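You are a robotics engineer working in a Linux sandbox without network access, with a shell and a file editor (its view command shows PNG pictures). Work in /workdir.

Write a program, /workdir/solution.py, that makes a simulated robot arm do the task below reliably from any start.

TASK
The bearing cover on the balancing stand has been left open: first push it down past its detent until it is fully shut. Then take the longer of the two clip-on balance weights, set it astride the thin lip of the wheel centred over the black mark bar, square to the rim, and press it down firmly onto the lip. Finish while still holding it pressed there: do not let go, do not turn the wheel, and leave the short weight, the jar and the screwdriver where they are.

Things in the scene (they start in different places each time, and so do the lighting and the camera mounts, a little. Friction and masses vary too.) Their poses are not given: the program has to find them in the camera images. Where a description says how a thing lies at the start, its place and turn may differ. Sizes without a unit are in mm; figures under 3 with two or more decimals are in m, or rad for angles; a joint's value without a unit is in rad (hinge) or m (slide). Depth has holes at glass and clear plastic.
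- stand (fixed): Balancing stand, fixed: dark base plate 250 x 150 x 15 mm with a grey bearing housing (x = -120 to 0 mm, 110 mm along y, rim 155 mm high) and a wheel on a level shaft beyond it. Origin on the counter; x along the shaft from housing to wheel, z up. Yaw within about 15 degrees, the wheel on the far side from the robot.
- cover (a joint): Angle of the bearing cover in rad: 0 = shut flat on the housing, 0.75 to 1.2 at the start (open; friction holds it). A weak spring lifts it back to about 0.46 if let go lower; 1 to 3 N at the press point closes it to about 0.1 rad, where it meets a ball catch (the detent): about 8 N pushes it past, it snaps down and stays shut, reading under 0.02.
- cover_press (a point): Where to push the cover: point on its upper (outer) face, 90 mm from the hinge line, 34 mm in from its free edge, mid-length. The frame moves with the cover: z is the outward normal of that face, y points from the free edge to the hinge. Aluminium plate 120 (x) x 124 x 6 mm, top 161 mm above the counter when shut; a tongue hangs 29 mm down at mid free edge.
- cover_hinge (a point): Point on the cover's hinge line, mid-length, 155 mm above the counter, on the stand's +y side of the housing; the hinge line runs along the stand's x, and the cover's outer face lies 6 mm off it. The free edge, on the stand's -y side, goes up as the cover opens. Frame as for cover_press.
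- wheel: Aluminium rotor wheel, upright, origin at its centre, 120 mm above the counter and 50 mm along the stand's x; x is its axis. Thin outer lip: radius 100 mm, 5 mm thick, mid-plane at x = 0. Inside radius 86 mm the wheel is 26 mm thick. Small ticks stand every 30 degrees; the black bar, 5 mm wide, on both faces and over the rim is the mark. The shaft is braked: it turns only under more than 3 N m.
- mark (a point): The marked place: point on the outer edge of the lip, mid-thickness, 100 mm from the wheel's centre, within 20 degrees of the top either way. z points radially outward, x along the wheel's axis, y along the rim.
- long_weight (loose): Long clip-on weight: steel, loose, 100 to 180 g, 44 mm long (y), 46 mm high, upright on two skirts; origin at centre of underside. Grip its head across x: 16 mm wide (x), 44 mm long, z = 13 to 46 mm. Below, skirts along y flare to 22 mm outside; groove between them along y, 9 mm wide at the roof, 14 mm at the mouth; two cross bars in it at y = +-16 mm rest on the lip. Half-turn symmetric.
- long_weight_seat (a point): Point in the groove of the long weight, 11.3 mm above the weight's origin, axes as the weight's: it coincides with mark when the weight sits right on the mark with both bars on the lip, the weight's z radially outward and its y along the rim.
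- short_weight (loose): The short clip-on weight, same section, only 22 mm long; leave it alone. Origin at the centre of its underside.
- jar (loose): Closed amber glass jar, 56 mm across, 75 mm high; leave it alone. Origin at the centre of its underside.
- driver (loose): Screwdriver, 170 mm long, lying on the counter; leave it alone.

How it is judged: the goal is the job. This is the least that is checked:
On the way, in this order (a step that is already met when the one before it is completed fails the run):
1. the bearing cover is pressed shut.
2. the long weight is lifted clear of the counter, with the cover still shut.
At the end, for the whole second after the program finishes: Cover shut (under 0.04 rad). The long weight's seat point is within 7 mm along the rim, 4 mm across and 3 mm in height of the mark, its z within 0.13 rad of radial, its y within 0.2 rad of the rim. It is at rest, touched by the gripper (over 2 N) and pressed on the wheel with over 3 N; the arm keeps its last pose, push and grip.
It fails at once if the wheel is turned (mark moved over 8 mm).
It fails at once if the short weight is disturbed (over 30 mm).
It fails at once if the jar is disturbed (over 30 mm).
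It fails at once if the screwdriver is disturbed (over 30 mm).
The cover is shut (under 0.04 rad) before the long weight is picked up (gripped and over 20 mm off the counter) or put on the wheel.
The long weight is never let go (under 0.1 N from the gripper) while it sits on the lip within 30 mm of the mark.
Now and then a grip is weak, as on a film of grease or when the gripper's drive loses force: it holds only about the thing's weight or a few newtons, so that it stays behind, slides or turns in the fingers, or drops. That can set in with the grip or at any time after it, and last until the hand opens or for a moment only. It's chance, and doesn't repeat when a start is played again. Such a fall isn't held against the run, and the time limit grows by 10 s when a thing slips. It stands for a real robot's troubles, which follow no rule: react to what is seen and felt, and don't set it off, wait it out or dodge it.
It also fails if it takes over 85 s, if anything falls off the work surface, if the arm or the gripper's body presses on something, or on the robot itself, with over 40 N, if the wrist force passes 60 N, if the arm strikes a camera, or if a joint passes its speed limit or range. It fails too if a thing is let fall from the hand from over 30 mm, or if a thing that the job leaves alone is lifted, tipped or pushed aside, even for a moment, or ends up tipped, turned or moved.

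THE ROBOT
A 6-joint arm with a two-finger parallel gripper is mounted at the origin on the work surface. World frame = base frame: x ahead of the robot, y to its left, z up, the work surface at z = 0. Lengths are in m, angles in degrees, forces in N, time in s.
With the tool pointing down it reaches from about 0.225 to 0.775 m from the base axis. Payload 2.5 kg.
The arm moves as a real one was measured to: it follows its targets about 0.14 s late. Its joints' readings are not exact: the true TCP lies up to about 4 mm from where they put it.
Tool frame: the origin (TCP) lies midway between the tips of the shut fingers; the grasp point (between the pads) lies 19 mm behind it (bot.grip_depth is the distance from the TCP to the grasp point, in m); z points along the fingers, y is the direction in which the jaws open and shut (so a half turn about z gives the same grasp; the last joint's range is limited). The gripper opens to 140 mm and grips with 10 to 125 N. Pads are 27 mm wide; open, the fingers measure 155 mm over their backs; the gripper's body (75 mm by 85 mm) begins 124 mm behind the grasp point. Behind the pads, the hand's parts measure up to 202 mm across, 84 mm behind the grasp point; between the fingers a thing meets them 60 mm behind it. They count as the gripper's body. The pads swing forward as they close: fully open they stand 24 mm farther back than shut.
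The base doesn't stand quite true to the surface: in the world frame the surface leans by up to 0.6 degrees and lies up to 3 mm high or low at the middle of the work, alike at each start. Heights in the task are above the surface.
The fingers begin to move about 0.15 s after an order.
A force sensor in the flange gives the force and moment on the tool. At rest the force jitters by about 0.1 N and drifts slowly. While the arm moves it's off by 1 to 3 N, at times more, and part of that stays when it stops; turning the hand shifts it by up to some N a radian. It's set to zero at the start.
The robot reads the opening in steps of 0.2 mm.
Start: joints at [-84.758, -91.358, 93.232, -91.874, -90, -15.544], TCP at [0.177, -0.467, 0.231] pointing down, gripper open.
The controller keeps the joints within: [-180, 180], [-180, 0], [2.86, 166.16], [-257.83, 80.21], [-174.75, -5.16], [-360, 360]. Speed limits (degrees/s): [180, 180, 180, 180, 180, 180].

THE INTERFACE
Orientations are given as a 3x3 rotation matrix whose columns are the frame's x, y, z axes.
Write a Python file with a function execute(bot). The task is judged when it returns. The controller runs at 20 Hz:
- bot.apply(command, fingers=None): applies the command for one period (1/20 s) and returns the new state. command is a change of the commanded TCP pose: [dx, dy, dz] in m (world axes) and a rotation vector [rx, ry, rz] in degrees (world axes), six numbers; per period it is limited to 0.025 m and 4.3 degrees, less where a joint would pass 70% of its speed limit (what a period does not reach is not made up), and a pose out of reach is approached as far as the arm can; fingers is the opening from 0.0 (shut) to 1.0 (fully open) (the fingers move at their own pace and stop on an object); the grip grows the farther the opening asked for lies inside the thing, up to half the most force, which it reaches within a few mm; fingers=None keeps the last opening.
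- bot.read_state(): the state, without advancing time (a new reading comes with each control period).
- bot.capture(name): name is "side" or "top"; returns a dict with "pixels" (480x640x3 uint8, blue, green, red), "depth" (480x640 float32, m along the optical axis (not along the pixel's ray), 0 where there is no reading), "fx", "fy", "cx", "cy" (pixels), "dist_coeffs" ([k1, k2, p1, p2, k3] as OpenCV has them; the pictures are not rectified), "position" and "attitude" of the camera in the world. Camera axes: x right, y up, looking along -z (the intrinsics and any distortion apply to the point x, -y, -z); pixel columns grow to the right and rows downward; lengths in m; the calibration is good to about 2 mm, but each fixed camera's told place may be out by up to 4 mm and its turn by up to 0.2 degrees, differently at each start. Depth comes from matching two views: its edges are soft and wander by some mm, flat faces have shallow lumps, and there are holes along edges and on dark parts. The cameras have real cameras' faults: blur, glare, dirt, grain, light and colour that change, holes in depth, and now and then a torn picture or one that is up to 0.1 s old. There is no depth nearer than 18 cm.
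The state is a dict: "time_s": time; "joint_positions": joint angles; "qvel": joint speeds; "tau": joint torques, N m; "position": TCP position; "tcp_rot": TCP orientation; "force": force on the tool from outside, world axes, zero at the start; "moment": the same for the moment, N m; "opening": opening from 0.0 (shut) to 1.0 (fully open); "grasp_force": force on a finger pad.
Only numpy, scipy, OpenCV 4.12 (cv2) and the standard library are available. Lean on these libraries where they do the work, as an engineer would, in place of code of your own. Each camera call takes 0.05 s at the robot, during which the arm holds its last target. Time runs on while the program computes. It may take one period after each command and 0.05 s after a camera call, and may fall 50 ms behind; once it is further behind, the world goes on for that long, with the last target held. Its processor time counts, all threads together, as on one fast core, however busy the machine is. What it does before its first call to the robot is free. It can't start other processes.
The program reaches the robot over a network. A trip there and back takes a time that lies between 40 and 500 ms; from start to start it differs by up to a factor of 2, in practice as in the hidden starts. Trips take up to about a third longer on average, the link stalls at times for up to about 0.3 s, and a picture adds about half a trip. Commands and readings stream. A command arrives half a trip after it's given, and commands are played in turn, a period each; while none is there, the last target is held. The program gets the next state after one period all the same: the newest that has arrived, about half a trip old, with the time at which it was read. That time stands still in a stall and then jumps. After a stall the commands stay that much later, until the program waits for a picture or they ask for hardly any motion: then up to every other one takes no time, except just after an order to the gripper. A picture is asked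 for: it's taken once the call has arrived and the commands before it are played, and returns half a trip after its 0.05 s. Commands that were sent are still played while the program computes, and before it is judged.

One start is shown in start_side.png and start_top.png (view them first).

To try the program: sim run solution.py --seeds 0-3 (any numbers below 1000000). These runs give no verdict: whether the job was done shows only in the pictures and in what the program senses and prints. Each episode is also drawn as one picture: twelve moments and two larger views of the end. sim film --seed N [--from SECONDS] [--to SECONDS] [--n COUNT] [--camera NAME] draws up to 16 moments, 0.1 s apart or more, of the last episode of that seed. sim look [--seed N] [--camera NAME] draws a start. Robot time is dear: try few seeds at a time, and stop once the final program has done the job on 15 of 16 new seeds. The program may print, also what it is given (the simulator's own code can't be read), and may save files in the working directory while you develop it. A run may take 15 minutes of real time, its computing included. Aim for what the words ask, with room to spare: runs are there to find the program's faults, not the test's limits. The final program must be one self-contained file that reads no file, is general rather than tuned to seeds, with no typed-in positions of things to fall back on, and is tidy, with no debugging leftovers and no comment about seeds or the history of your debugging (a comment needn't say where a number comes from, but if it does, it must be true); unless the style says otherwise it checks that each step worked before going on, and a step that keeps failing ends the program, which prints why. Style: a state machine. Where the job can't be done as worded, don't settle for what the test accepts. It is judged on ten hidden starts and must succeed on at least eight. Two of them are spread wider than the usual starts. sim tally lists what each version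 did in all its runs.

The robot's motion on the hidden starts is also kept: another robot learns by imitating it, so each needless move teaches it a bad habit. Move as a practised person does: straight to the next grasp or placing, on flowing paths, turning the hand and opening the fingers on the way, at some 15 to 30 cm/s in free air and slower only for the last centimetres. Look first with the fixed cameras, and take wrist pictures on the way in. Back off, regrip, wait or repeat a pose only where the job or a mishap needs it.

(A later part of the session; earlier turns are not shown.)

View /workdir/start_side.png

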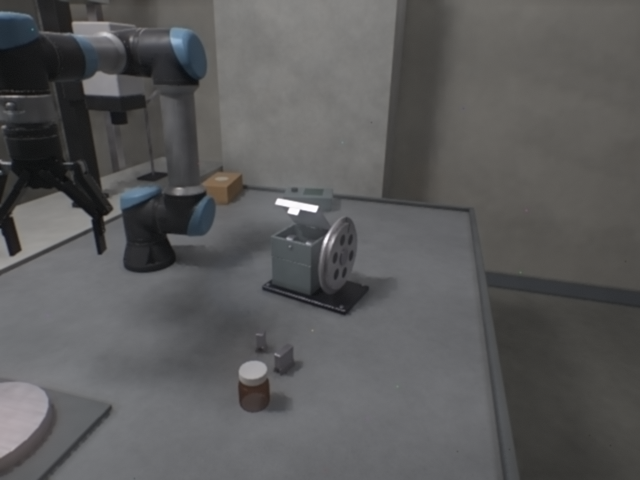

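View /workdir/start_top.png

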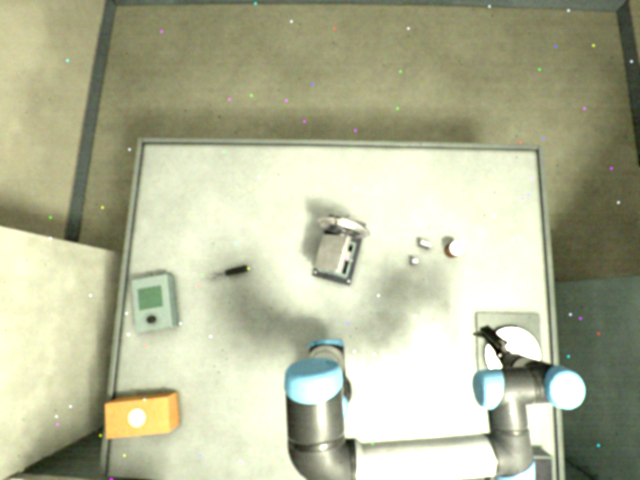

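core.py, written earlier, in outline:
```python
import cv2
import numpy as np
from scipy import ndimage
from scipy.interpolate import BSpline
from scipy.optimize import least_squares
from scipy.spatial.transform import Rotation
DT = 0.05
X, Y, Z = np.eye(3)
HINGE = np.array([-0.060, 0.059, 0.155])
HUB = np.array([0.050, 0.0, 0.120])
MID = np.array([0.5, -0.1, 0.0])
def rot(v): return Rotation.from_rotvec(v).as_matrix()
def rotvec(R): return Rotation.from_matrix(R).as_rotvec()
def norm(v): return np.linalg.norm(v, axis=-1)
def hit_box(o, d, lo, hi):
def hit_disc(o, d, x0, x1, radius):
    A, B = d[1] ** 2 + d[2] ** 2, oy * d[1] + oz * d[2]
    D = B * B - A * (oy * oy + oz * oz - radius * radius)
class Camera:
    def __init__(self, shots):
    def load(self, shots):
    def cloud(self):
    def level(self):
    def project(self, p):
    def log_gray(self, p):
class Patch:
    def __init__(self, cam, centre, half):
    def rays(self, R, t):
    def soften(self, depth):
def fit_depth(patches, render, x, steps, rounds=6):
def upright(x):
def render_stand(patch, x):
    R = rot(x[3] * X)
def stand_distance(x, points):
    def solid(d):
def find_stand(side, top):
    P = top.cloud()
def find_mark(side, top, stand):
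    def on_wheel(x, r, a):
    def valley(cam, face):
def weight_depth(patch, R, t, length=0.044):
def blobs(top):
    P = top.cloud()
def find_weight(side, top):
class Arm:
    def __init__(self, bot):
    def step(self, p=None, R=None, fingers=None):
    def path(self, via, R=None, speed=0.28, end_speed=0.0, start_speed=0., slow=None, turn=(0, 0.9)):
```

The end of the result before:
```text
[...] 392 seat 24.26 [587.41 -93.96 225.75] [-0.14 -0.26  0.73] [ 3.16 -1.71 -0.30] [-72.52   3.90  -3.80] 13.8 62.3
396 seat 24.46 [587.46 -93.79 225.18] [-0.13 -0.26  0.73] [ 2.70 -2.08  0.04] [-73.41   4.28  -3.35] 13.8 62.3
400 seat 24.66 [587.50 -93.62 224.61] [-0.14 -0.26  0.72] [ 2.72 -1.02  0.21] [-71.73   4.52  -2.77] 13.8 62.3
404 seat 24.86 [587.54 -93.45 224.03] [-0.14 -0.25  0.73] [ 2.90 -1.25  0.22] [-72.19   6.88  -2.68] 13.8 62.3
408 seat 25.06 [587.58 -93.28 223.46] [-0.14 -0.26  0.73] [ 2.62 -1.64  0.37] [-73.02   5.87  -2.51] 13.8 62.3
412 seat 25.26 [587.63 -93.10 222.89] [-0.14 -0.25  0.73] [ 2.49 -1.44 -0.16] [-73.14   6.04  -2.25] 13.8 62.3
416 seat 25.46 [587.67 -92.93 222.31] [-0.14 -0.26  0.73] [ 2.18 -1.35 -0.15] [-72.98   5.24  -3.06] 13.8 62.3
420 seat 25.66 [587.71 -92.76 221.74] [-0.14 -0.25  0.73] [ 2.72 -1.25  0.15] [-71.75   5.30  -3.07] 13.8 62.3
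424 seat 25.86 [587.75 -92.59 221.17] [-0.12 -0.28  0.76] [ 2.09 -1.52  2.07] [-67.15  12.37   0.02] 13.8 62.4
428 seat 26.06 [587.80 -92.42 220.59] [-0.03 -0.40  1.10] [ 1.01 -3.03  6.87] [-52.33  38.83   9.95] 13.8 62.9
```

```bash
cd /workdir; cat > hv.py <<'EOF'
import pickle,sys,numpy as np
from core import *
rows=[]
for f in sys.argv[1:]:
    o=pickle.load(open(f,'rb')); side,top=Camera(o['sh']['side']),Camera(o['sh']['top']); find_stand(side,top)
    r1=[];r2=[]
    for tag,n in(('pressed','side'),('pre','side'),('hover','side'),('end','side'),('hover','top')):
        cam=side if n=='side' else top; e=o[tag]; cam.load([e[n]])
        u,v=cam.project(e['p']).astype(int); sl=np.s_[v-60:v+30,u-40:u+40]
        im=e[n]['pixels'][sl]; im=(255*(im/255.)**.6).astype(np.uint8)
        d0=(cam.t-e['p'])@cam.R[:,2]
        z=cv2.applyColorMap(np.clip(128+(cam.depth[sl]-d0)*128/.1,0,255).astype(np.uint8),cv2.COLORMAP_TURBO); z[~cam.valid[sl]]=0
        r1.append(cv2.resize(im,None,fx=5,fy=5,interpolation=cv2.INTER_CUBIC)); r2.append(cv2.resize(z,None,fx=5,fy=5,interpolation=0))
    rows+=[np.hstack(r1),np.hstack(r2)]
cv2.imwrite('v.png',np.vstack(rows))
EOF
python3 hv.py logs/e_54691.pkl logs/e_56453.pkl
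```

View /workdir/v.png

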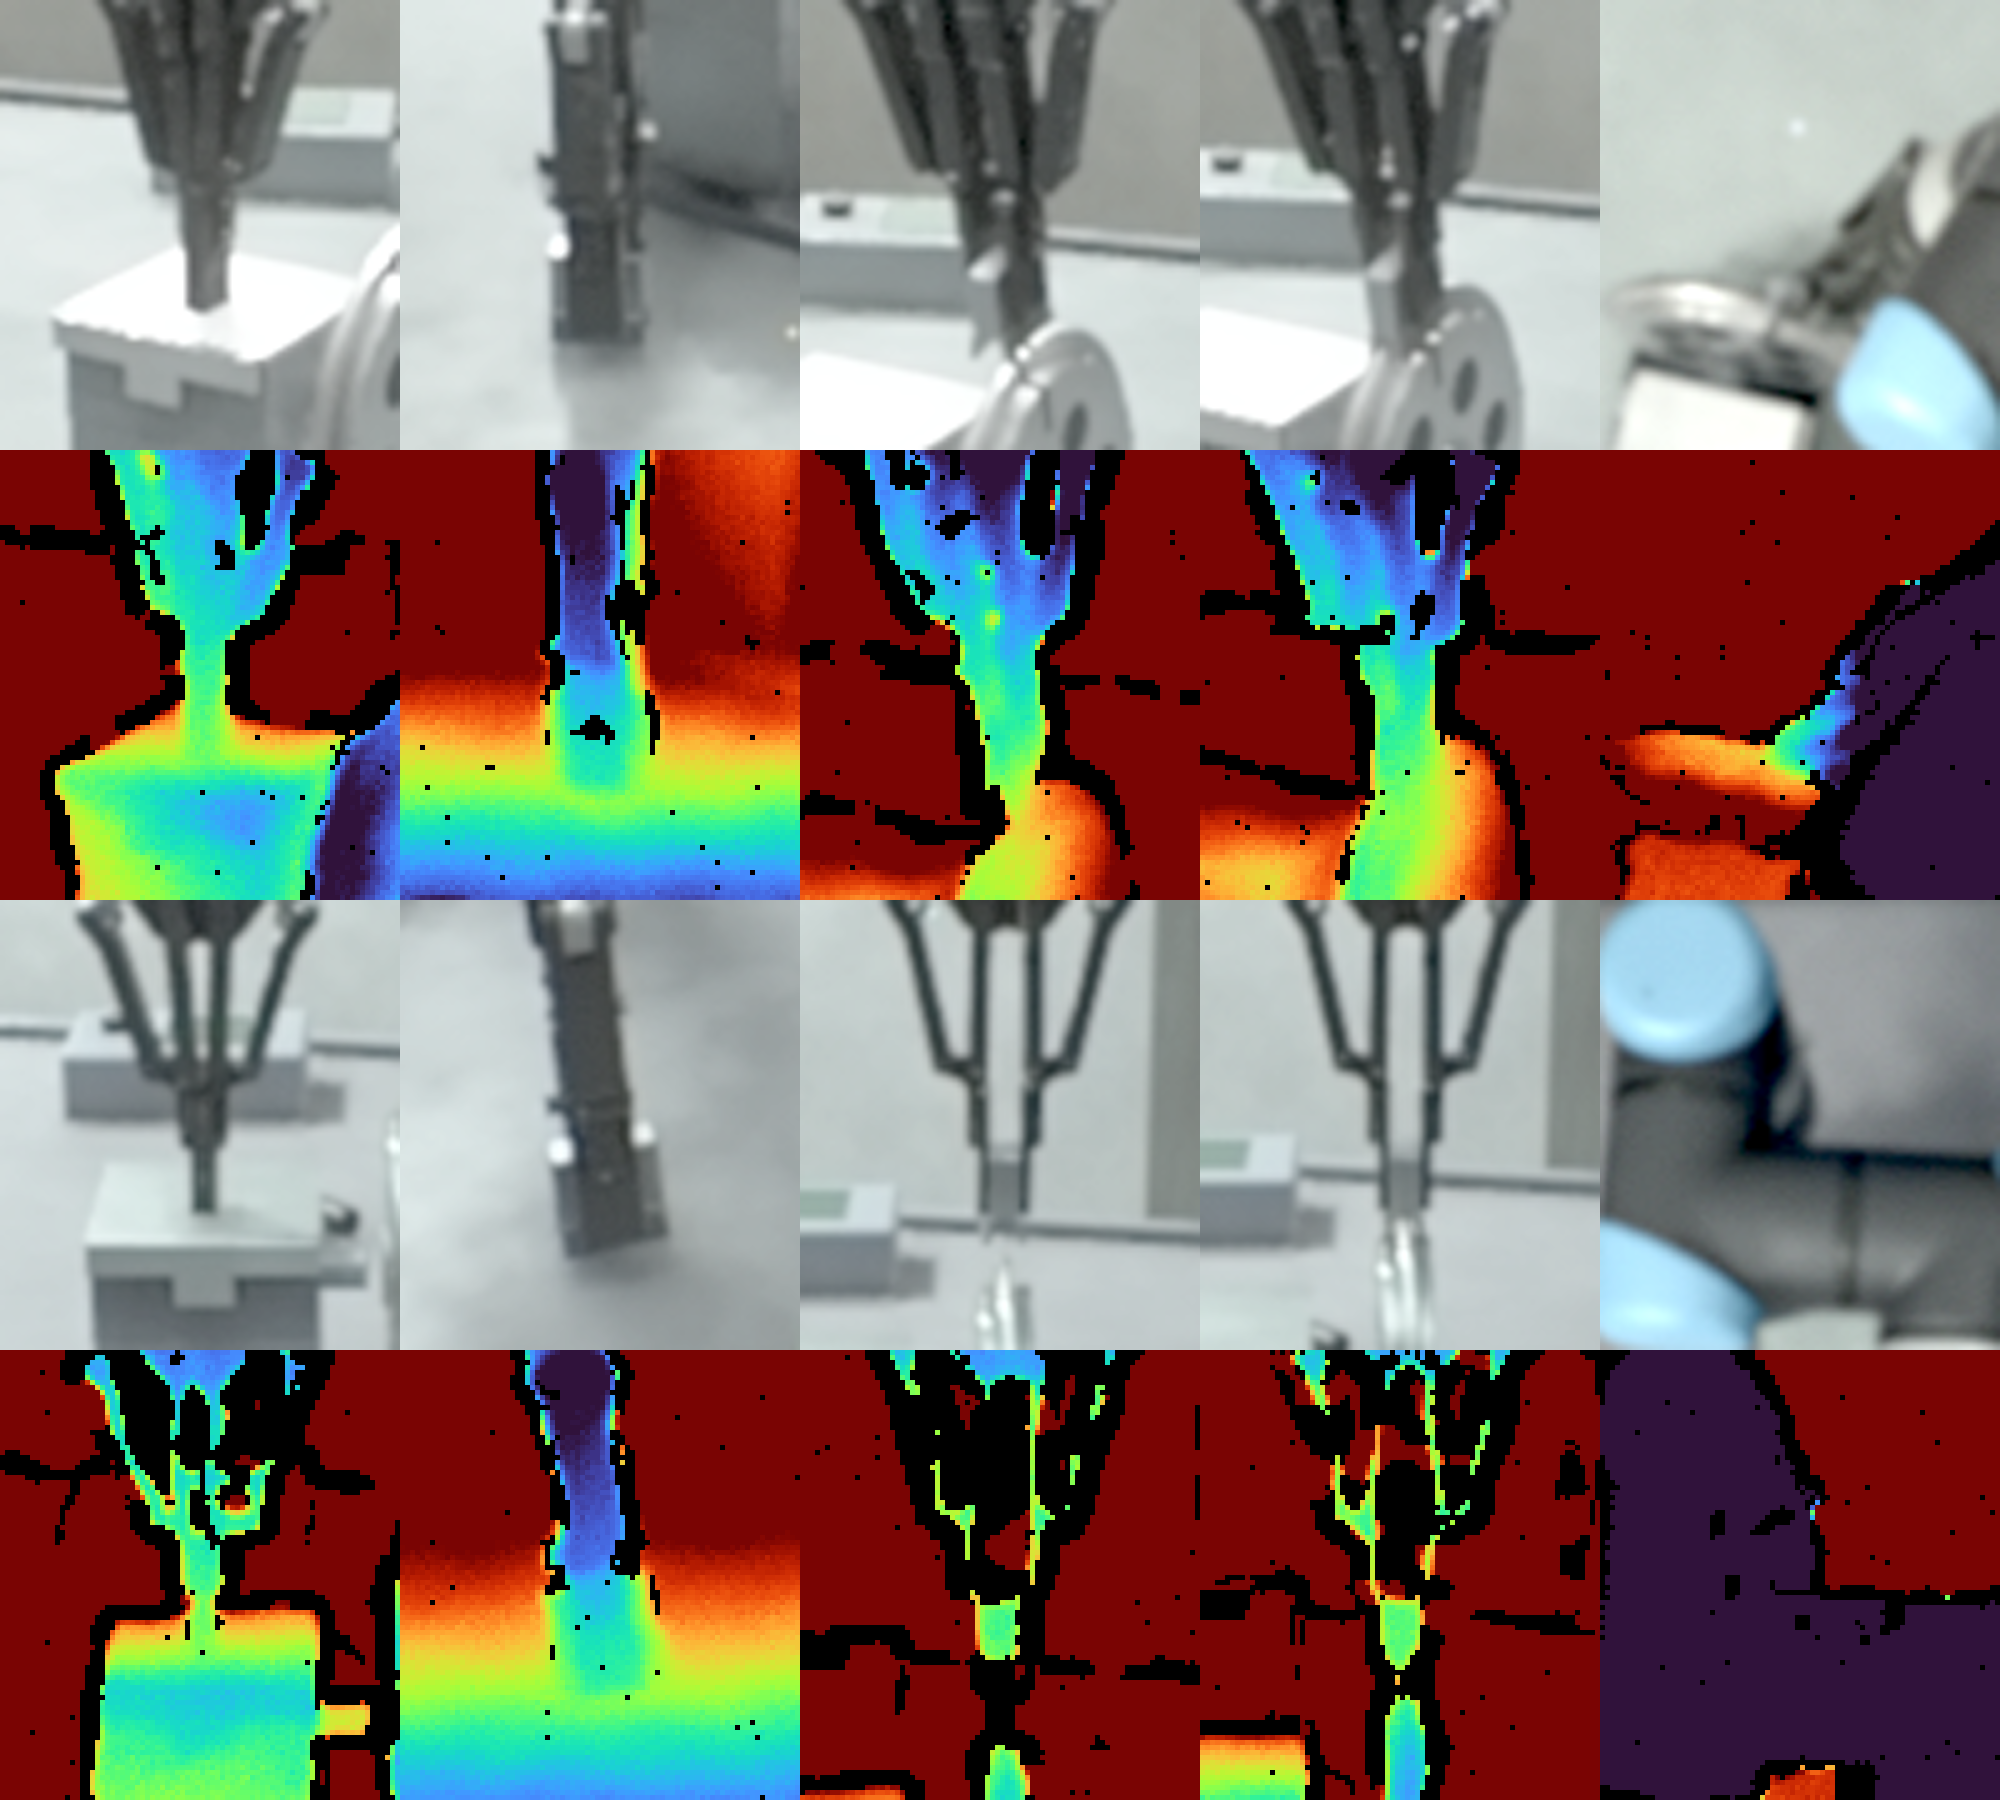

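```bash
cd /workdir; cat > kin.py <<'EOF'
import pickle,sys,numpy as np
from core import *
np.set_printoptions(precision=3,suppress=True,linewidth=220,floatmode='fixed',sign=' ')
UR5=([.089159,0,0,.10915,.09465,.0823],[0,-.425,-.39225,0,0,0]);UR5e=([.1625,0,0,.1333,.0997,.0996],[0,-.425,-.3922,0,0,0])
al=np.radians([90,0,0,90,-90,0])
def fk(q,m=UR5e):
    T=np.eye(4);T[:3,:3]=rot(np.pi*Z);ax=[];og=[]
    for qi,d,a,l in zip(q,*m,al):
        ax.append(T[:3,2]);og.append(T[:3,3])
        A=np.eye(4);A[:3,:3]=rot(qi*Z)@rot(l*X);A[:3,3]=[a*np.cos(qi),a*np.sin(qi),d];T=T@A
    return T,np.array(ax),np.array(og)
if __name__=='__main__':
  for f in sys.argv[1:]:
    o=pickle.load(open(f,'rb'));L=o['log']
    for i in(0,150,230,len(L)-1):
        s=L[i][3]
        for m in(UR5,UR5e):
            T,_,_=fk(np.radians(s['joint_positions']),m); print((s['position']-T[:3,3])@s['tcp_rot']*1e3,end=' ')
        print()
    for tag in('grip','hover','hold'):
        S=[l[3] for l in L if l[0]==tag][-10:]
        print(tag,'sd q(mdeg)',np.std([s['joint_positions'] for s in S],0)*1e3,'tau',np.std([s['tau'] for s in S],0),'F',np.std([s['force'] for s in S],0),'M',np.std([s['moment'] for s in S],0))
    idx=[i for i,l in enumerate(L) if l[0] in('hover','seat','hold')]
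    for i in idx[14:-45:12]+idx[-45:-10:2]:
        tag,p,R,s=L[i]; print(tag,(s['position']-p)*1e3,rotvec(s['tcp_rot']@R.T)*1e3,s['tau'],s['force'],s['moment'])
EOF
python3 kin.py logs/e_54691.pkl logs/e_56453.pkl
```

```text
[ 11.573 -22.574 187.717] [  0.284  -0.648 243.759] 
[-24.442  -8.713 187.878] [ -0.682  -0.205 243.731] 
[-23.067  11.665 187.770] [ -0.638   0.327 243.661] 
[-42.743 -12.429 197.977] [ -0.751  -0.307 243.993] 
grip sd q(mdeg) [ 0.206  0.000  0.000  0.206  0.337  0.315] tau [ 0.016  0.016  0.017  0.014  0.021  0.022] F [ 0.160  0.194  0.083] M [ 0.005  0.005  0.005]
hover sd q(mdeg) [ 0.456  0.315  1.514  1.872  0.337  0.206] tau [ 0.018  0.015  0.025  0.017  0.013  0.015] F [ 0.141  0.141  0.204] M [ 0.003  0.005  0.004]
hold sd q(mdeg) [ 0.000  0.206  0.344  0.206  0.275  0.275] tau [ 0.014  0.021  0.012  0.013  0.017  0.020] F [ 0.154  0.208  0.181] M [ 0.004  0.006  0.004]
hover [-0.065  0.004 -0.146] [ 0.096  0.345  0.007] [ -0.276 -33.855 -24.186  -2.540   0.638  -0.005] [ 1.989 -1.908 -0.630] [-0.734  0.069 -0.026]
seat [-0.256 -0.822  2.576] [ 0.049  0.287 -0.004] [ -0.224 -33.742 -24.007  -2.559   0.643  -0.023] [ 2.368 -1.584 -0.514] [-0.727  0.068 -0.029]
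seat [-0.230 -0.672  2.104] [ 0.081  0.329  0.002] [ -0.269 -33.826 -24.237  -2.507   0.686   0.008] [ 2.443 -1.539  0.020] [-0.742  0.047 -0.035]
seat [-0.136 -0.251  0.696] [ 0.092  0.362  0.012] [ -0.236 -33.829 -24.215  -2.545   0.661   0.032] [ 2.904 -1.548 -0.106] [-0.728  0.051 -0.028]
seat [-0.139 -0.253  0.728] [ 0.086  0.351  0.008] [ -0.300 -33.827 -24.221  -2.513   0.651  -0.004] [ 2.765 -1.081  0.174] [-0.716  0.054 -0.034]
seat [-0.129 -0.258  0.729] [ 0.090  0.335  0.002] [ -0.282 -33.790 -24.197  -2.557   0.663  -0.014] [ 2.563 -1.096  0.118] [-0.716  0.056 -0.029]
seat [-0.138 -0.260  0.726] [ 0.087  0.351 -0.000] [ -0.286 -33.761 -24.226  -2.519   0.674  -0.008] [ 2.383 -1.133  0.191] [-0.724  0.052 -0.023]
seat [-0.135 -0.258  0.728] [ 0.081  0.340  0.008] [ -0.301 -33.776 -24.208  -2.532   0.688   0.009] [ 2.784 -1.386  0.290] [-0.715  0.059 -0.026]
seat [-0.133 -0.258  0.729] [ 0.092  0.334  0.002] [ -0.281 -33.811 -24.212  -2.528   0.663   0.004] [ 3.115 -1.217 -0.049] [-0.732  0.055 -0.032]
seat [-0.137 -0.257  0.727] [ 0.083  0.340  0.012] [ -0.261 -33.763 -24.240  -2.548   0.645  -0.012] [ 2.643 -1.453  0.145] [-0.728  0.051 -0.036]
seat [-0.138 -0.253  0.729] [ 0.086  0.343  0.008] [ -0.292 -33.799 -24.172  -2.584   0.640   0.011] [ 2.606 -1.730  0.208] [-0.720  0.052 -0.028]
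seat [-0.140 -0.262  0.732] [ 0.076  0.334 -0.005] [ -0.272 -33.787 -24.188  -2.527   0.651  -0.010] [ 2.711 -1.323 -0.216] [-0.725  0.058 -0.029]
seat [-0.136 -0.258  0.729] [ 0.079  0.342  0.001] [ -0.301 -33.792 -24.191  -2.524   0.670  -0.006] [ 2.178 -1.354 -0.150] [-0.730  0.052 -0.031]
seat [-0.140 -0.265  0.726] [ 0.080  0.347 -0.006] [ -0.286 -33.752 -24.173  -2.548   0.626  -0.002] [ 2.408 -1.277 -0.044] [-0.725  0.066 -0.026]
seat [-0.140 -0.254  0.732] [ 0.085  0.334  0.010] [ -0.265 -33.769 -24.169  -2.537   0.667   0.003] [ 2.723 -1.250  0.148] [-0.718  0.053 -0.031]
seat [-0.134 -0.251  0.706] [ 0.082  0.335  0.005] [ -0.295 -33.774 -24.150  -2.558   0.645  -0.039] [ 2.767 -1.579  0.735] [-0.730  0.045 -0.032]
seat [-0.122 -0.276  0.759] [ 0.039  0.268 -0.014] [ -0.025 -33.101 -23.590  -2.477   0.656   0.019] [ 2.089 -1.523  2.066] [-0.671  0.124  0.000]
seat [-0.067 -0.334  0.921] [-0.186 -0.091 -0.056] [  0.315 -31.768 -22.643  -2.376   0.665   0.006] [ 1.536 -2.439  4.584] [-0.580  0.230  0.046]
seat [-0.029 -0.398  1.103] [-0.369 -0.386 -0.099] [  0.625 -30.673 -21.804  -2.379   0.703  -0.006] [ 1.005 -3.028  6.873] [-0.523  0.388  0.100]
hold [ 0.039 -0.374  0.996] [-0.582 -0.729 -0.142] [  0.949 -29.470 -20.804  -2.217   0.632   0.027] [ 0.945 -3.665  8.240] [-0.429  0.415  0.118]
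hold [ 0.111 -0.364  0.916] [-0.831 -1.106 -0.196] [  1.345 -27.953 -19.778  -2.236   0.696   0.012] [-0.090 -3.957 11.169] [-0.327  0.707  0.223]
hold [ 0.177 -0.364  0.875] [-1.029 -1.452 -0.265] [  1.450 -27.316 -19.289  -2.160   0.683   0.014] [-0.208 -4.348 12.231] [-0.304  0.687  0.206]
hold [ 0.190 -0.357  0.867] [-1.096 -1.554 -0.275] [  1.514 -27.160 -19.123  -2.141   0.675   0.029] [-0.546 -4.177 12.645] [-0.296  0.713  0.221]
hold [ 0.196 -0.361  0.872] [-1.120 -1.591 -0.287] [  1.557 -27.161 -19.111  -2.127   0.632   0.008] [-0.544 -4.445 12.581] [-0.289  0.722  0.221]
hold [ 0.192 -0.358  0.867] [-1.114 -1.581 -0.287] [  1.526 -27.150 -19.080  -2.146   0.667   0.006] [-0.306 -4.417 12.347] [-0.290  0.730  0.220]
hold [ 0.188 -0.356  0.861] [-1.108 -1.571 -0.287] [  1.511 -27.168 -19.078  -2.159   0.653  -0.012] [-0.429 -4.590 12.269] [-0.295  0.727  0.228]
hold [ 0.195 -0.360  0.867] [-1.121 -1.595 -0.275] [  1.565 -27.164 -19.135  -2.173   0.656   0.007] [-0.623 -4.546 12.366] [-0.300  0.724  0.222]
hold [ 0.191 -0.358  0.868] [-1.120 -1.591 -0.287] [  1.526 -27.153 -19.098  -2.144   0.694   0.004] [-0.415 -4.438 12.443] [-0.291  0.734  0.218]
hold [ 0.191 -0.358  0.868] [-1.120 -1.591 -0.287] [  1.526 -27.153 -19.098  -2.144   0.694   0.004] [-0.415 -4.438 12.443] [-0.291  0.734  0.218]
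[ 11.573 -22.574 187.717] [  0.284  -0.648 243.759] 
[-20.513 -15.973 187.891] [ -0.584  -0.408 243.731] 
[-25.009  -5.610 187.713] [ -0.697  -0.158 243.659] 
[-17.850 -12.715 186.511] [ -0.606  -0.310 243.721] 
grip sd q(mdeg) [ 0.000  0.000  0.000  0.275  0.275  0.275] tau [ 0.018  0.017  0.017  0.010  0.016  0.017] F [ 0.143  0.106  0.176] M [ 0.004  0.005  0.006]
hover sd q(mdeg) [ 0.413  0.000  1.945  2.764  0.337  0.701] tau [ 0.016  0.025  0.027  0.021  0.010  0.018] F [ 0.096  0.142  0.161] M [ 0.003  0.003  0.003]
hold sd q(mdeg) [ 0.337  0.275  0.206  0.000  0.206  0.206] tau [ 0.010  0.011  0.012  0.021  0.016  0.021] F [ 0.126  0.090  0.182] M [ 0.004  0.004  0.005]
hover [-0.079  0.020 -0.193] [ 0.072  0.456  0.007] [ -0.235 -36.161 -24.549  -2.787  -0.147  -0.012] [-0.688 -0.249 -1.226] [ 0.140  0.024 -0.013]
seat [-0.103  0.176  2.966] [ 0.051  0.364  0.006] [ -0.229 -36.062 -24.201  -2.847  -0.175  -0.010] [-0.260 -0.494 -1.158] [ 0.147  0.015 -0.008]
seat [-0.115  0.145  2.130] [ 0.074  0.461  0.006] [ -0.251 -36.184 -24.587  -2.846  -0.150  -0.005] [-0.739  0.094 -0.929] [ 0.125  0.021 -0.000]
seat [-0.098  0.080  0.815] [ 0.069  0.463  0.006] [ -0.223 -36.184 -24.618  -2.842  -0.147  -0.011] [-0.203  0.182 -0.601] [ 0.127  0.016 -0.007]
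seat [-0.100  0.075  0.834] [ 0.067  0.473  0.005] [ -0.233 -36.180 -24.591  -2.829  -0.170  -0.004] [ 0.183 -0.080 -0.782] [ 0.140  0.017  0.004]
seat [-0.093  0.073  0.842] [ 0.074  0.445  0.005] [ -0.255 -36.151 -24.603  -2.869  -0.139   0.005] [-0.525  0.342 -0.874] [ 0.140  0.022 -0.013]
seat [-0.098  0.075  0.867] [ 0.071  0.453  0.005] [ -0.225 -36.148 -24.600  -2.832  -0.129   0.027] [-0.218  0.201 -0.760] [ 0.133  0.023  0.006]
seat [-0.102  0.077  0.845] [ 0.068  0.450  0.005] [ -0.209 -36.182 -24.582  -2.834  -0.120  -0.010] [ 0.047  0.419 -1.161] [ 0.129  0.013 -0.004]
seat [-0.102  0.072  0.842] [ 0.066  0.459  0.005] [ -0.244 -36.162 -24.620  -2.822  -0.141  -0.020] [ 0.143  0.253 -1.523] [ 0.144  0.023 -0.003]
seat [-0.099  0.077  0.844] [ 0.073  0.443  0.017] [ -0.223 -36.186 -24.566  -2.829  -0.126  -0.018] [-0.180  0.001 -0.815] [ 0.137  0.017 -0.009]
seat [-0.106  0.080  0.840] [ 0.072  0.464  0.016] [ -0.225 -36.201 -24.586  -2.857  -0.117  -0.031] [-0.007  0.204 -1.873] [ 0.143  0.027 -0.004]
seat [-0.104  0.078  0.864] [ 0.070  0.456  0.004] [ -0.245 -36.187 -24.605  -2.809  -0.164   0.002] [-0.109  0.211 -0.832] [ 0.134  0.016 -0.004]
seat [-0.102  0.079  0.872] [ 0.069  0.446  0.004] [ -0.209 -36.181 -24.581  -2.870  -0.152  -0.020] [-0.217  0.379 -1.039] [ 0.131  0.026 -0.007]
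seat [-0.108  0.081  0.837] [ 0.070  0.472  0.016] [ -0.242 -36.173 -24.588  -2.847  -0.094  -0.031] [-0.324  0.143 -0.886] [ 0.134  0.022 -0.009]
seat [-0.102  0.082  0.870] [ 0.068  0.449  0.016] [ -0.237 -36.196 -24.583  -2.833  -0.140   0.018] [-0.123  0.232 -0.933] [ 0.137  0.010  0.001]
seat [-0.100  0.076  0.849] [ 0.066  0.438  0.004] [ -0.249 -36.203 -24.595  -2.841  -0.179   0.001] [ 0.050  0.505 -1.006] [ 0.150  0.023 -0.003]
seat [-0.058  0.077  0.978] [ 0.029  0.166  0.016] [ -0.345 -34.733 -23.561  -2.771  -0.103  -0.035] [-0.163  0.464  1.111] [ 0.129  0.159 -0.005]
seat [-0.000  0.072  1.169] [-0.032 -0.225  0.027] [ -0.452 -33.549 -22.716  -2.612  -0.096   0.010] [-0.440  0.429  2.822] [ 0.115  0.269 -0.022]
seat [ 0.054  0.072  1.365] [-0.080 -0.617  0.039] [ -0.623 -32.295 -21.920  -2.588  -0.080  -0.023] [-0.901  0.465  5.037] [ 0.090  0.342 -0.024]
hold [ 0.123  0.061  1.266] [-0.132 -1.045  0.063] [ -0.652 -31.157 -21.002  -2.419  -0.016  -0.031] [-1.173  0.358  7.102] [ 0.095  0.449 -0.045]
hold [ 0.177  0.045  1.173] [-0.180 -1.437  0.062] [ -0.873 -29.746 -20.215  -2.472  -0.069  -0.005] [-2.043  0.718  8.616] [ 0.108  0.677 -0.056]
hold [ 0.256  0.022  1.088] [-0.245 -1.875  0.086] [ -0.923 -28.823 -19.545  -2.314  -0.047   0.014] [-2.422  0.914 10.636] [ 0.089  0.705 -0.062]
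hold [ 0.267  0.021  1.066] [-0.261 -2.042  0.098] [ -0.980 -28.538 -19.344  -2.319  -0.046  -0.039] [-2.211  1.336 10.787] [ 0.084  0.746 -0.066]
hold [ 0.273  0.028  1.060] [-0.265 -2.090  0.098] [ -0.962 -28.514 -19.240  -2.280  -0.025  -0.028] [-2.295  1.081 11.065] [ 0.096  0.757 -0.076]
hold [ 0.268  0.028  1.056] [-0.265 -2.090  0.098] [ -0.964 -28.513 -19.268  -2.335  -0.023  -0.058] [-2.199  1.060 10.979] [ 0.091  0.768 -0.072]
hold [ 0.272  0.021  1.065] [-0.268 -2.113  0.098] [ -0.937 -28.505 -19.271  -2.338   0.005  -0.006] [-2.239  0.997 11.233] [ 0.091  0.762 -0.069]
hold [ 0.267  0.028  1.063] [-0.266 -2.101  0.110] [ -0.991 -28.533 -19.241  -2.329   0.011   0.003] [-2.303  1.058 10.740] [ 0.085  0.760 -0.065]
hold [ 0.276  0.020  1.071] [-0.269 -2.125  0.098] [ -0.952 -28.517 -19.242  -2.342  -0.043  -0.009] [-2.354  1.106 10.740] [ 0.087  0.763 -0.068]
hold [ 0.273  0.020  1.057] [-0.266 -2.101  0.098] [ -0.928 -28.482 -19.268  -2.319  -0.002  -0.048] [-2.343  1.086 10.899] [ 0.093  0.763 -0.068]
```

```bash
cd /workdir; cat > kin2.py <<'EOF'
from kin import *
def wrench(s,dtau,pt):
    T,ax,og=fk(np.radians(s['joint_positions']))
    J=np.hstack([np.cross(ax,pt-og),ax]); return -np.linalg.solve(J,dtau)
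for f in sys.argv[1:]:
    o=pickle.load(open(f,'rb'));L=o['log']
    idx=[i for i,l in enumerate(L) if l[0] in('seat','hold')]
    base=[L[i][3] for i in idx[-70:-45]]; m=lambda k:np.mean([s[k] for s in base],0)
    for i in idx[0:-45:12]+idx[-45:-10:2]:
        tag,p,R,s=L[i]; Rw=R@np.array([[0,-1,0],[-1,0,0],[0,0,-1.]]).T
        pt=s['position']+R[:,2]*.008
        W=wrench(s,s['tau']-m('tau'),pt); F=s['force']-m('force'); M=s['moment']-m('moment')
        r=R[:,2]*.252
        print(tag,'tauF',W[:3]@Rw,'tauM',W[3:]@Rw,'F',F@Rw,'M',(M-np.cross(r,F))@Rw,'mix',(M-np.cross(r,W[:3]))@Rw)
EOF
python3 kin2.py logs/e_54691.pkl logs/e_56453.pkl
```

```text
seat tauF [ 0.058 -0.008 -0.174] tauM [-0.057 -0.037 -0.018] F [-0.639 -0.551 -0.469] M [ 0.128 -0.150 -0.015] mix [-0.008  0.026 -0.015]
seat tauF [ 0.077  0.027 -0.023] tauM [-0.025  0.001 -0.018] F [ 0.331  0.208 -0.239] M [-0.033  0.079 -0.007] mix [ 0.012  0.015 -0.007]
seat tauF [-0.072  0.015 -0.216] tauM [-0.017 -0.079 -0.025] F [ 0.552 -0.034 -0.474] M [ 0.000  0.127 -0.003] mix [-0.012 -0.030 -0.003]
seat tauF [ 0.014 -0.027 -0.040] tauM [-0.012 -0.004 -0.009] F [ 0.283  0.063  0.180] M [-0.009  0.062 -0.001] mix [ 0.013 -0.006 -0.001]
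seat tauF [-0.030 -0.000 -0.068] tauM [ 0.015 -0.022 -0.010] F [ 0.406  0.544  0.187] M [-0.124  0.101  0.007] mix [ 0.014 -0.009  0.007]
seat tauF [-0.026 -0.020 -0.002] tauM [-0.000 -0.001  0.003] F [ 0.091  0.687 -0.300] M [-0.166  0.015  0.006] mix [ 0.012 -0.014  0.006]
seat tauF [-0.073 -0.041 -0.043] tauM [-0.001 -0.029  0.001] F [ 0.025 -0.187  0.237] M [ 0.042 -0.001  0.007] mix [ 0.005 -0.026  0.007]
seat tauF [-0.109  0.005 -0.115] tauM [-0.002 -0.088 -0.026] F [-0.170 -0.352 -0.176] M [ 0.075 -0.046 -0.002] mix [-0.015 -0.031 -0.002]
seat tauF [-0.085 -0.043 -0.071] tauM [ 0.034 -0.076 -0.001] F [ 0.604 -0.218 -0.432] M [ 0.059  0.138 -0.006] mix [ 0.015 -0.036 -0.006]
seat tauF [ 0.055  0.000  0.097] tauM [-0.013  0.046  0.001] F [ 0.239  0.301 -0.044] M [-0.076  0.078 -0.004] mix [ 0.000  0.031 -0.004]
seat tauF [ 0.009  0.012 -0.038] tauM [-0.007 -0.021 -0.012] F [ 0.074  0.062 -0.431] M [-0.015  0.025 -0.003] mix [-0.003  0.009 -0.003]
seat tauF [ 0.025  0.047 -0.063] tauM [-0.039 -0.013 -0.008] F [-0.435 -0.071 -0.322] M [ 0.014 -0.110 -0.003] mix [-0.015  0.006 -0.003]
seat tauF [-0.020  0.043  0.049] tauM [ 0.016 -0.008 -0.005] F [-0.231  0.085 -0.259] M [-0.023 -0.044 -0.002] mix [-0.013  0.009 -0.002]
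seat tauF [ 0.012 -0.010  0.047] tauM [-0.008  0.006  0.001] F [ 0.068  0.240 -0.105] M [-0.052  0.020 -0.004] mix [ 0.011  0.006 -0.004]
seat tauF [ 0.128  0.117  0.108] tauM [-0.026  0.058 -0.041] F [ 0.191  0.118  0.547] M [-0.032  0.040 -0.002] mix [-0.032  0.025 -0.002]
seat tauF [-0.066 -0.060  1.443] tauM [ 0.043  0.050  0.017] F [-0.482  0.405  1.851] M [-0.066 -0.033  0.002] mix [ 0.051  0.071  0.002]
seat tauF [-0.731  0.056  3.690] tauM [ 0.028 -0.074  0.003] F [-0.799  0.170  4.558] M [ 0.056  0.020  0.009] mix [ 0.084  0.038  0.009]
seat tauF [-1.086  0.132  5.923] tauM [ 0.034  0.025 -0.009] F [-1.172  0.175  6.952] M [ 0.071  0.102  0.011] mix [ 0.082  0.123  0.011]
hold tauF [-1.314  0.192  8.146] tauM [ 0.099 -0.017  0.023] F [-1.077 -0.025  8.444] M [ 0.207  0.177  0.014] mix [ 0.152  0.118  0.014]
hold tauF [-2.182  0.299 10.938] tauM [ 0.091 -0.024  0.008] F [-2.013  0.326 11.400] M [ 0.146  0.267  0.024] mix [ 0.153  0.224  0.024]
hold tauF [-2.383  0.442 12.001] tauM [ 0.062 -0.068  0.010] F [-2.033  0.250 12.535] M [ 0.192  0.244  0.011] mix [ 0.144  0.156  0.011]
hold tauF [-2.322  0.411 12.399] tauM [ 0.088 -0.026  0.025] F [-2.404  0.452 12.905] M [ 0.142  0.181  0.018] mix [ 0.153  0.201  0.018]
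hold tauF [-2.296  0.388 12.402] tauM [ 0.131 -0.050  0.004] F [-2.336  0.185 12.921] M [ 0.215  0.208  0.015] mix [ 0.164  0.218  0.015]
hold tauF [-2.209  0.450 12.512] tauM [ 0.085  0.023  0.002] F [-2.112  0.197 12.672] M [ 0.208  0.272  0.011] mix [ 0.145  0.247  0.011]
hold tauF [-2.138  0.503 12.532] tauM [ 0.084  0.056 -0.016] F [-2.189 -0.015 12.656] M [ 0.258  0.251  0.021] mix [ 0.127  0.264  0.021]
hold tauF [-2.348  0.369 12.467] tauM [ 0.130 -0.010  0.003] F [-2.388  0.010 12.750] M [ 0.247  0.194  0.016] mix [ 0.156  0.204  0.016]
hold tauF [-2.256  0.441 12.462] tauM [ 0.060  0.007 -0.000] F [-2.213  0.181 12.778] M [ 0.211  0.248  0.009] mix [ 0.145  0.238  0.009]
hold tauF [-2.256  0.441 12.462] tauM [ 0.060  0.007 -0.000] F [-2.213  0.181 12.778] M [ 0.211  0.248  0.009] mix [ 0.145  0.238  0.009]
seat tauF [ 0.101 -0.013  0.001] tauM [ 0.018  0.005  0.002] F [-0.445 -0.020  0.104] M [ 0.004 -0.104 -0.013] mix [ 0.002  0.033 -0.013]
seat tauF [ 0.172  0.024  0.120] tauM [ 0.035  0.088 -0.003] F [-0.083 -0.133  0.645] M [ 0.033 -0.020 -0.001] mix [-0.007  0.044 -0.001]
seat tauF [-0.176  0.092 -0.224] tauM [-0.064 -0.098  0.000] F [ 0.494  0.607  0.731] M [-0.160  0.130 -0.008] mix [-0.030 -0.039 -0.008]
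seat tauF [ 0.113  0.019  0.080] tauM [-0.030  0.049  0.000] F [ 0.344  0.518  0.704] M [-0.135  0.091 -0.000] mix [-0.009  0.032 -0.000]
seat tauF [ 0.011  0.018 -0.020] tauM [ 0.011 -0.014  0.003] F [ 0.069  0.182 -0.019] M [-0.037  0.011  0.004] mix [ 0.004 -0.004  0.004]
seat tauF [-0.033  0.038 -0.034] tauM [ 0.002 -0.028 -0.034] F [ 0.250  0.636 -0.072] M [-0.161  0.063  0.001] mix [-0.011 -0.008  0.001]
seat tauF [-0.014  0.040 -0.057] tauM [-0.002 -0.035  0.004] F [ 0.084  0.032  0.161] M [-0.005  0.017 -0.003] mix [-0.007 -0.008 -0.003]
seat tauF [-0.025  0.007  0.088] tauM [-0.015  0.046  0.000] F [ 0.527  0.653  0.503] M [-0.159  0.141  0.010] mix [ 0.003  0.002  0.010]
seat tauF [ 0.006 -0.005  0.022] tauM [ 0.015  0.011 -0.003] F [-0.067 -0.210 -0.089] M [ 0.053 -0.016  0.007] mix [ 0.001  0.002  0.007]
seat tauF [ 0.048  0.021  0.062] tauM [ 0.002  0.036 -0.025] F [-0.164 -0.363 -0.098] M [ 0.100 -0.037  0.013] mix [ 0.003  0.016  0.013]
seat tauF [-0.089 -0.073 -0.062] tauM [ 0.008 -0.034  0.057] F [-0.076  0.277  0.136] M [-0.074 -0.021 -0.005] mix [ 0.015 -0.025 -0.005]
seat tauF [-0.058  0.021 -0.114] tauM [-0.002 -0.064  0.006] F [ 0.133  0.186  0.354] M [-0.050  0.031 -0.001] mix [-0.008 -0.017 -0.001]
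seat tauF [ 0.040 -0.015  0.102] tauM [ 0.024  0.054 -0.016] F [ 0.064  0.385  0.158] M [-0.101  0.024 -0.004] mix [ 0.000  0.018 -0.004]
seat tauF [ 0.003  0.064  0.030] tauM [-0.067  0.030 -0.027] F [-0.092  0.169  0.299] M [-0.044 -0.019 -0.006] mix [-0.018  0.005 -0.006]
seat tauF [ 0.037 -0.030 -0.002] tauM [ 0.003  0.009  0.022] F [ 0.124  0.215  0.255] M [-0.056  0.023  0.003] mix [ 0.006  0.001  0.003]
seat tauF [ 0.035  0.016 -0.007] tauM [ 0.027  0.005  0.006] F [ 0.351  0.448  0.194] M [-0.099  0.090 -0.000] mix [ 0.010  0.010 -0.000]
seat tauF [-0.320  0.144  2.473] tauM [-0.038  0.075 -0.031] F [ 0.139  0.334  2.309] M [-0.062  0.173  0.005] mix [-0.014  0.057  0.005]
seat tauF [-0.666  0.179  4.234] tauM [-0.054 -0.030  0.014] F [-0.135  0.263  4.019] M [-0.034  0.215 -0.005] mix [-0.013  0.081 -0.005]
seat tauF [-1.175  0.464  6.232] tauM [-0.116 -0.035 -0.020] F [-0.574  0.272  6.238] M [-0.044  0.182 -0.003] mix [-0.093  0.030 -0.003]
hold tauF [-1.199  0.423  8.147] tauM [-0.156 -0.000 -0.028] F [-0.858  0.110  8.299] M [ 0.024  0.214 -0.018] mix [-0.055  0.128 -0.018]
hold tauF [-2.077  0.720 10.329] tauM [-0.129 -0.065 -0.003] F [-1.627  0.562  9.842] M [-0.028  0.240 -0.017] mix [-0.068  0.127 -0.017]
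hold tauF [-2.344  0.720 11.644] tauM [-0.157 -0.176  0.016] F [-1.951  0.721 11.875] M [-0.081  0.191 -0.021] mix [-0.081  0.092 -0.021]
hold tauF [-2.358  0.877 12.180] tauM [-0.195 -0.122 -0.037] F [-1.653  1.078 12.046] M [-0.166  0.307 -0.023] mix [-0.115  0.129 -0.023]
hold tauF [-2.134  0.799 12.337] tauM [-0.195 -0.060 -0.025] F [-1.789  0.832 12.311] M [-0.090  0.281 -0.032] mix [-0.082  0.195 -0.032]
hold tauF [-2.168  0.856 12.411] tauM [-0.198 -0.010 -0.056] F [-1.701  0.796 12.223] M [-0.083  0.315 -0.028] mix [-0.099  0.197 -0.028]
hold tauF [-2.235  0.733 12.405] tauM [-0.181 -0.024 -0.003] F [-1.753  0.729 12.473] M [-0.069  0.297 -0.024] mix [-0.070  0.175 -0.024]
hold tauF [-2.055  0.789 12.458] tauM [-0.208  0.036  0.005] F [-1.803  0.829 11.985] M [-0.100  0.282 -0.021] mix [-0.090  0.219 -0.021]
hold tauF [-2.101  0.747 12.490] tauM [-0.136  0.020 -0.006] F [-1.843  0.887 11.988] M [-0.111  0.275 -0.024] mix [-0.076  0.210 -0.024]
hold tauF [-2.279  0.792 12.368] tauM [-0.202 -0.062 -0.046] F [-1.836  0.856 12.146] M [-0.098  0.275 -0.024] mix [-0.082  0.164 -0.024]
```

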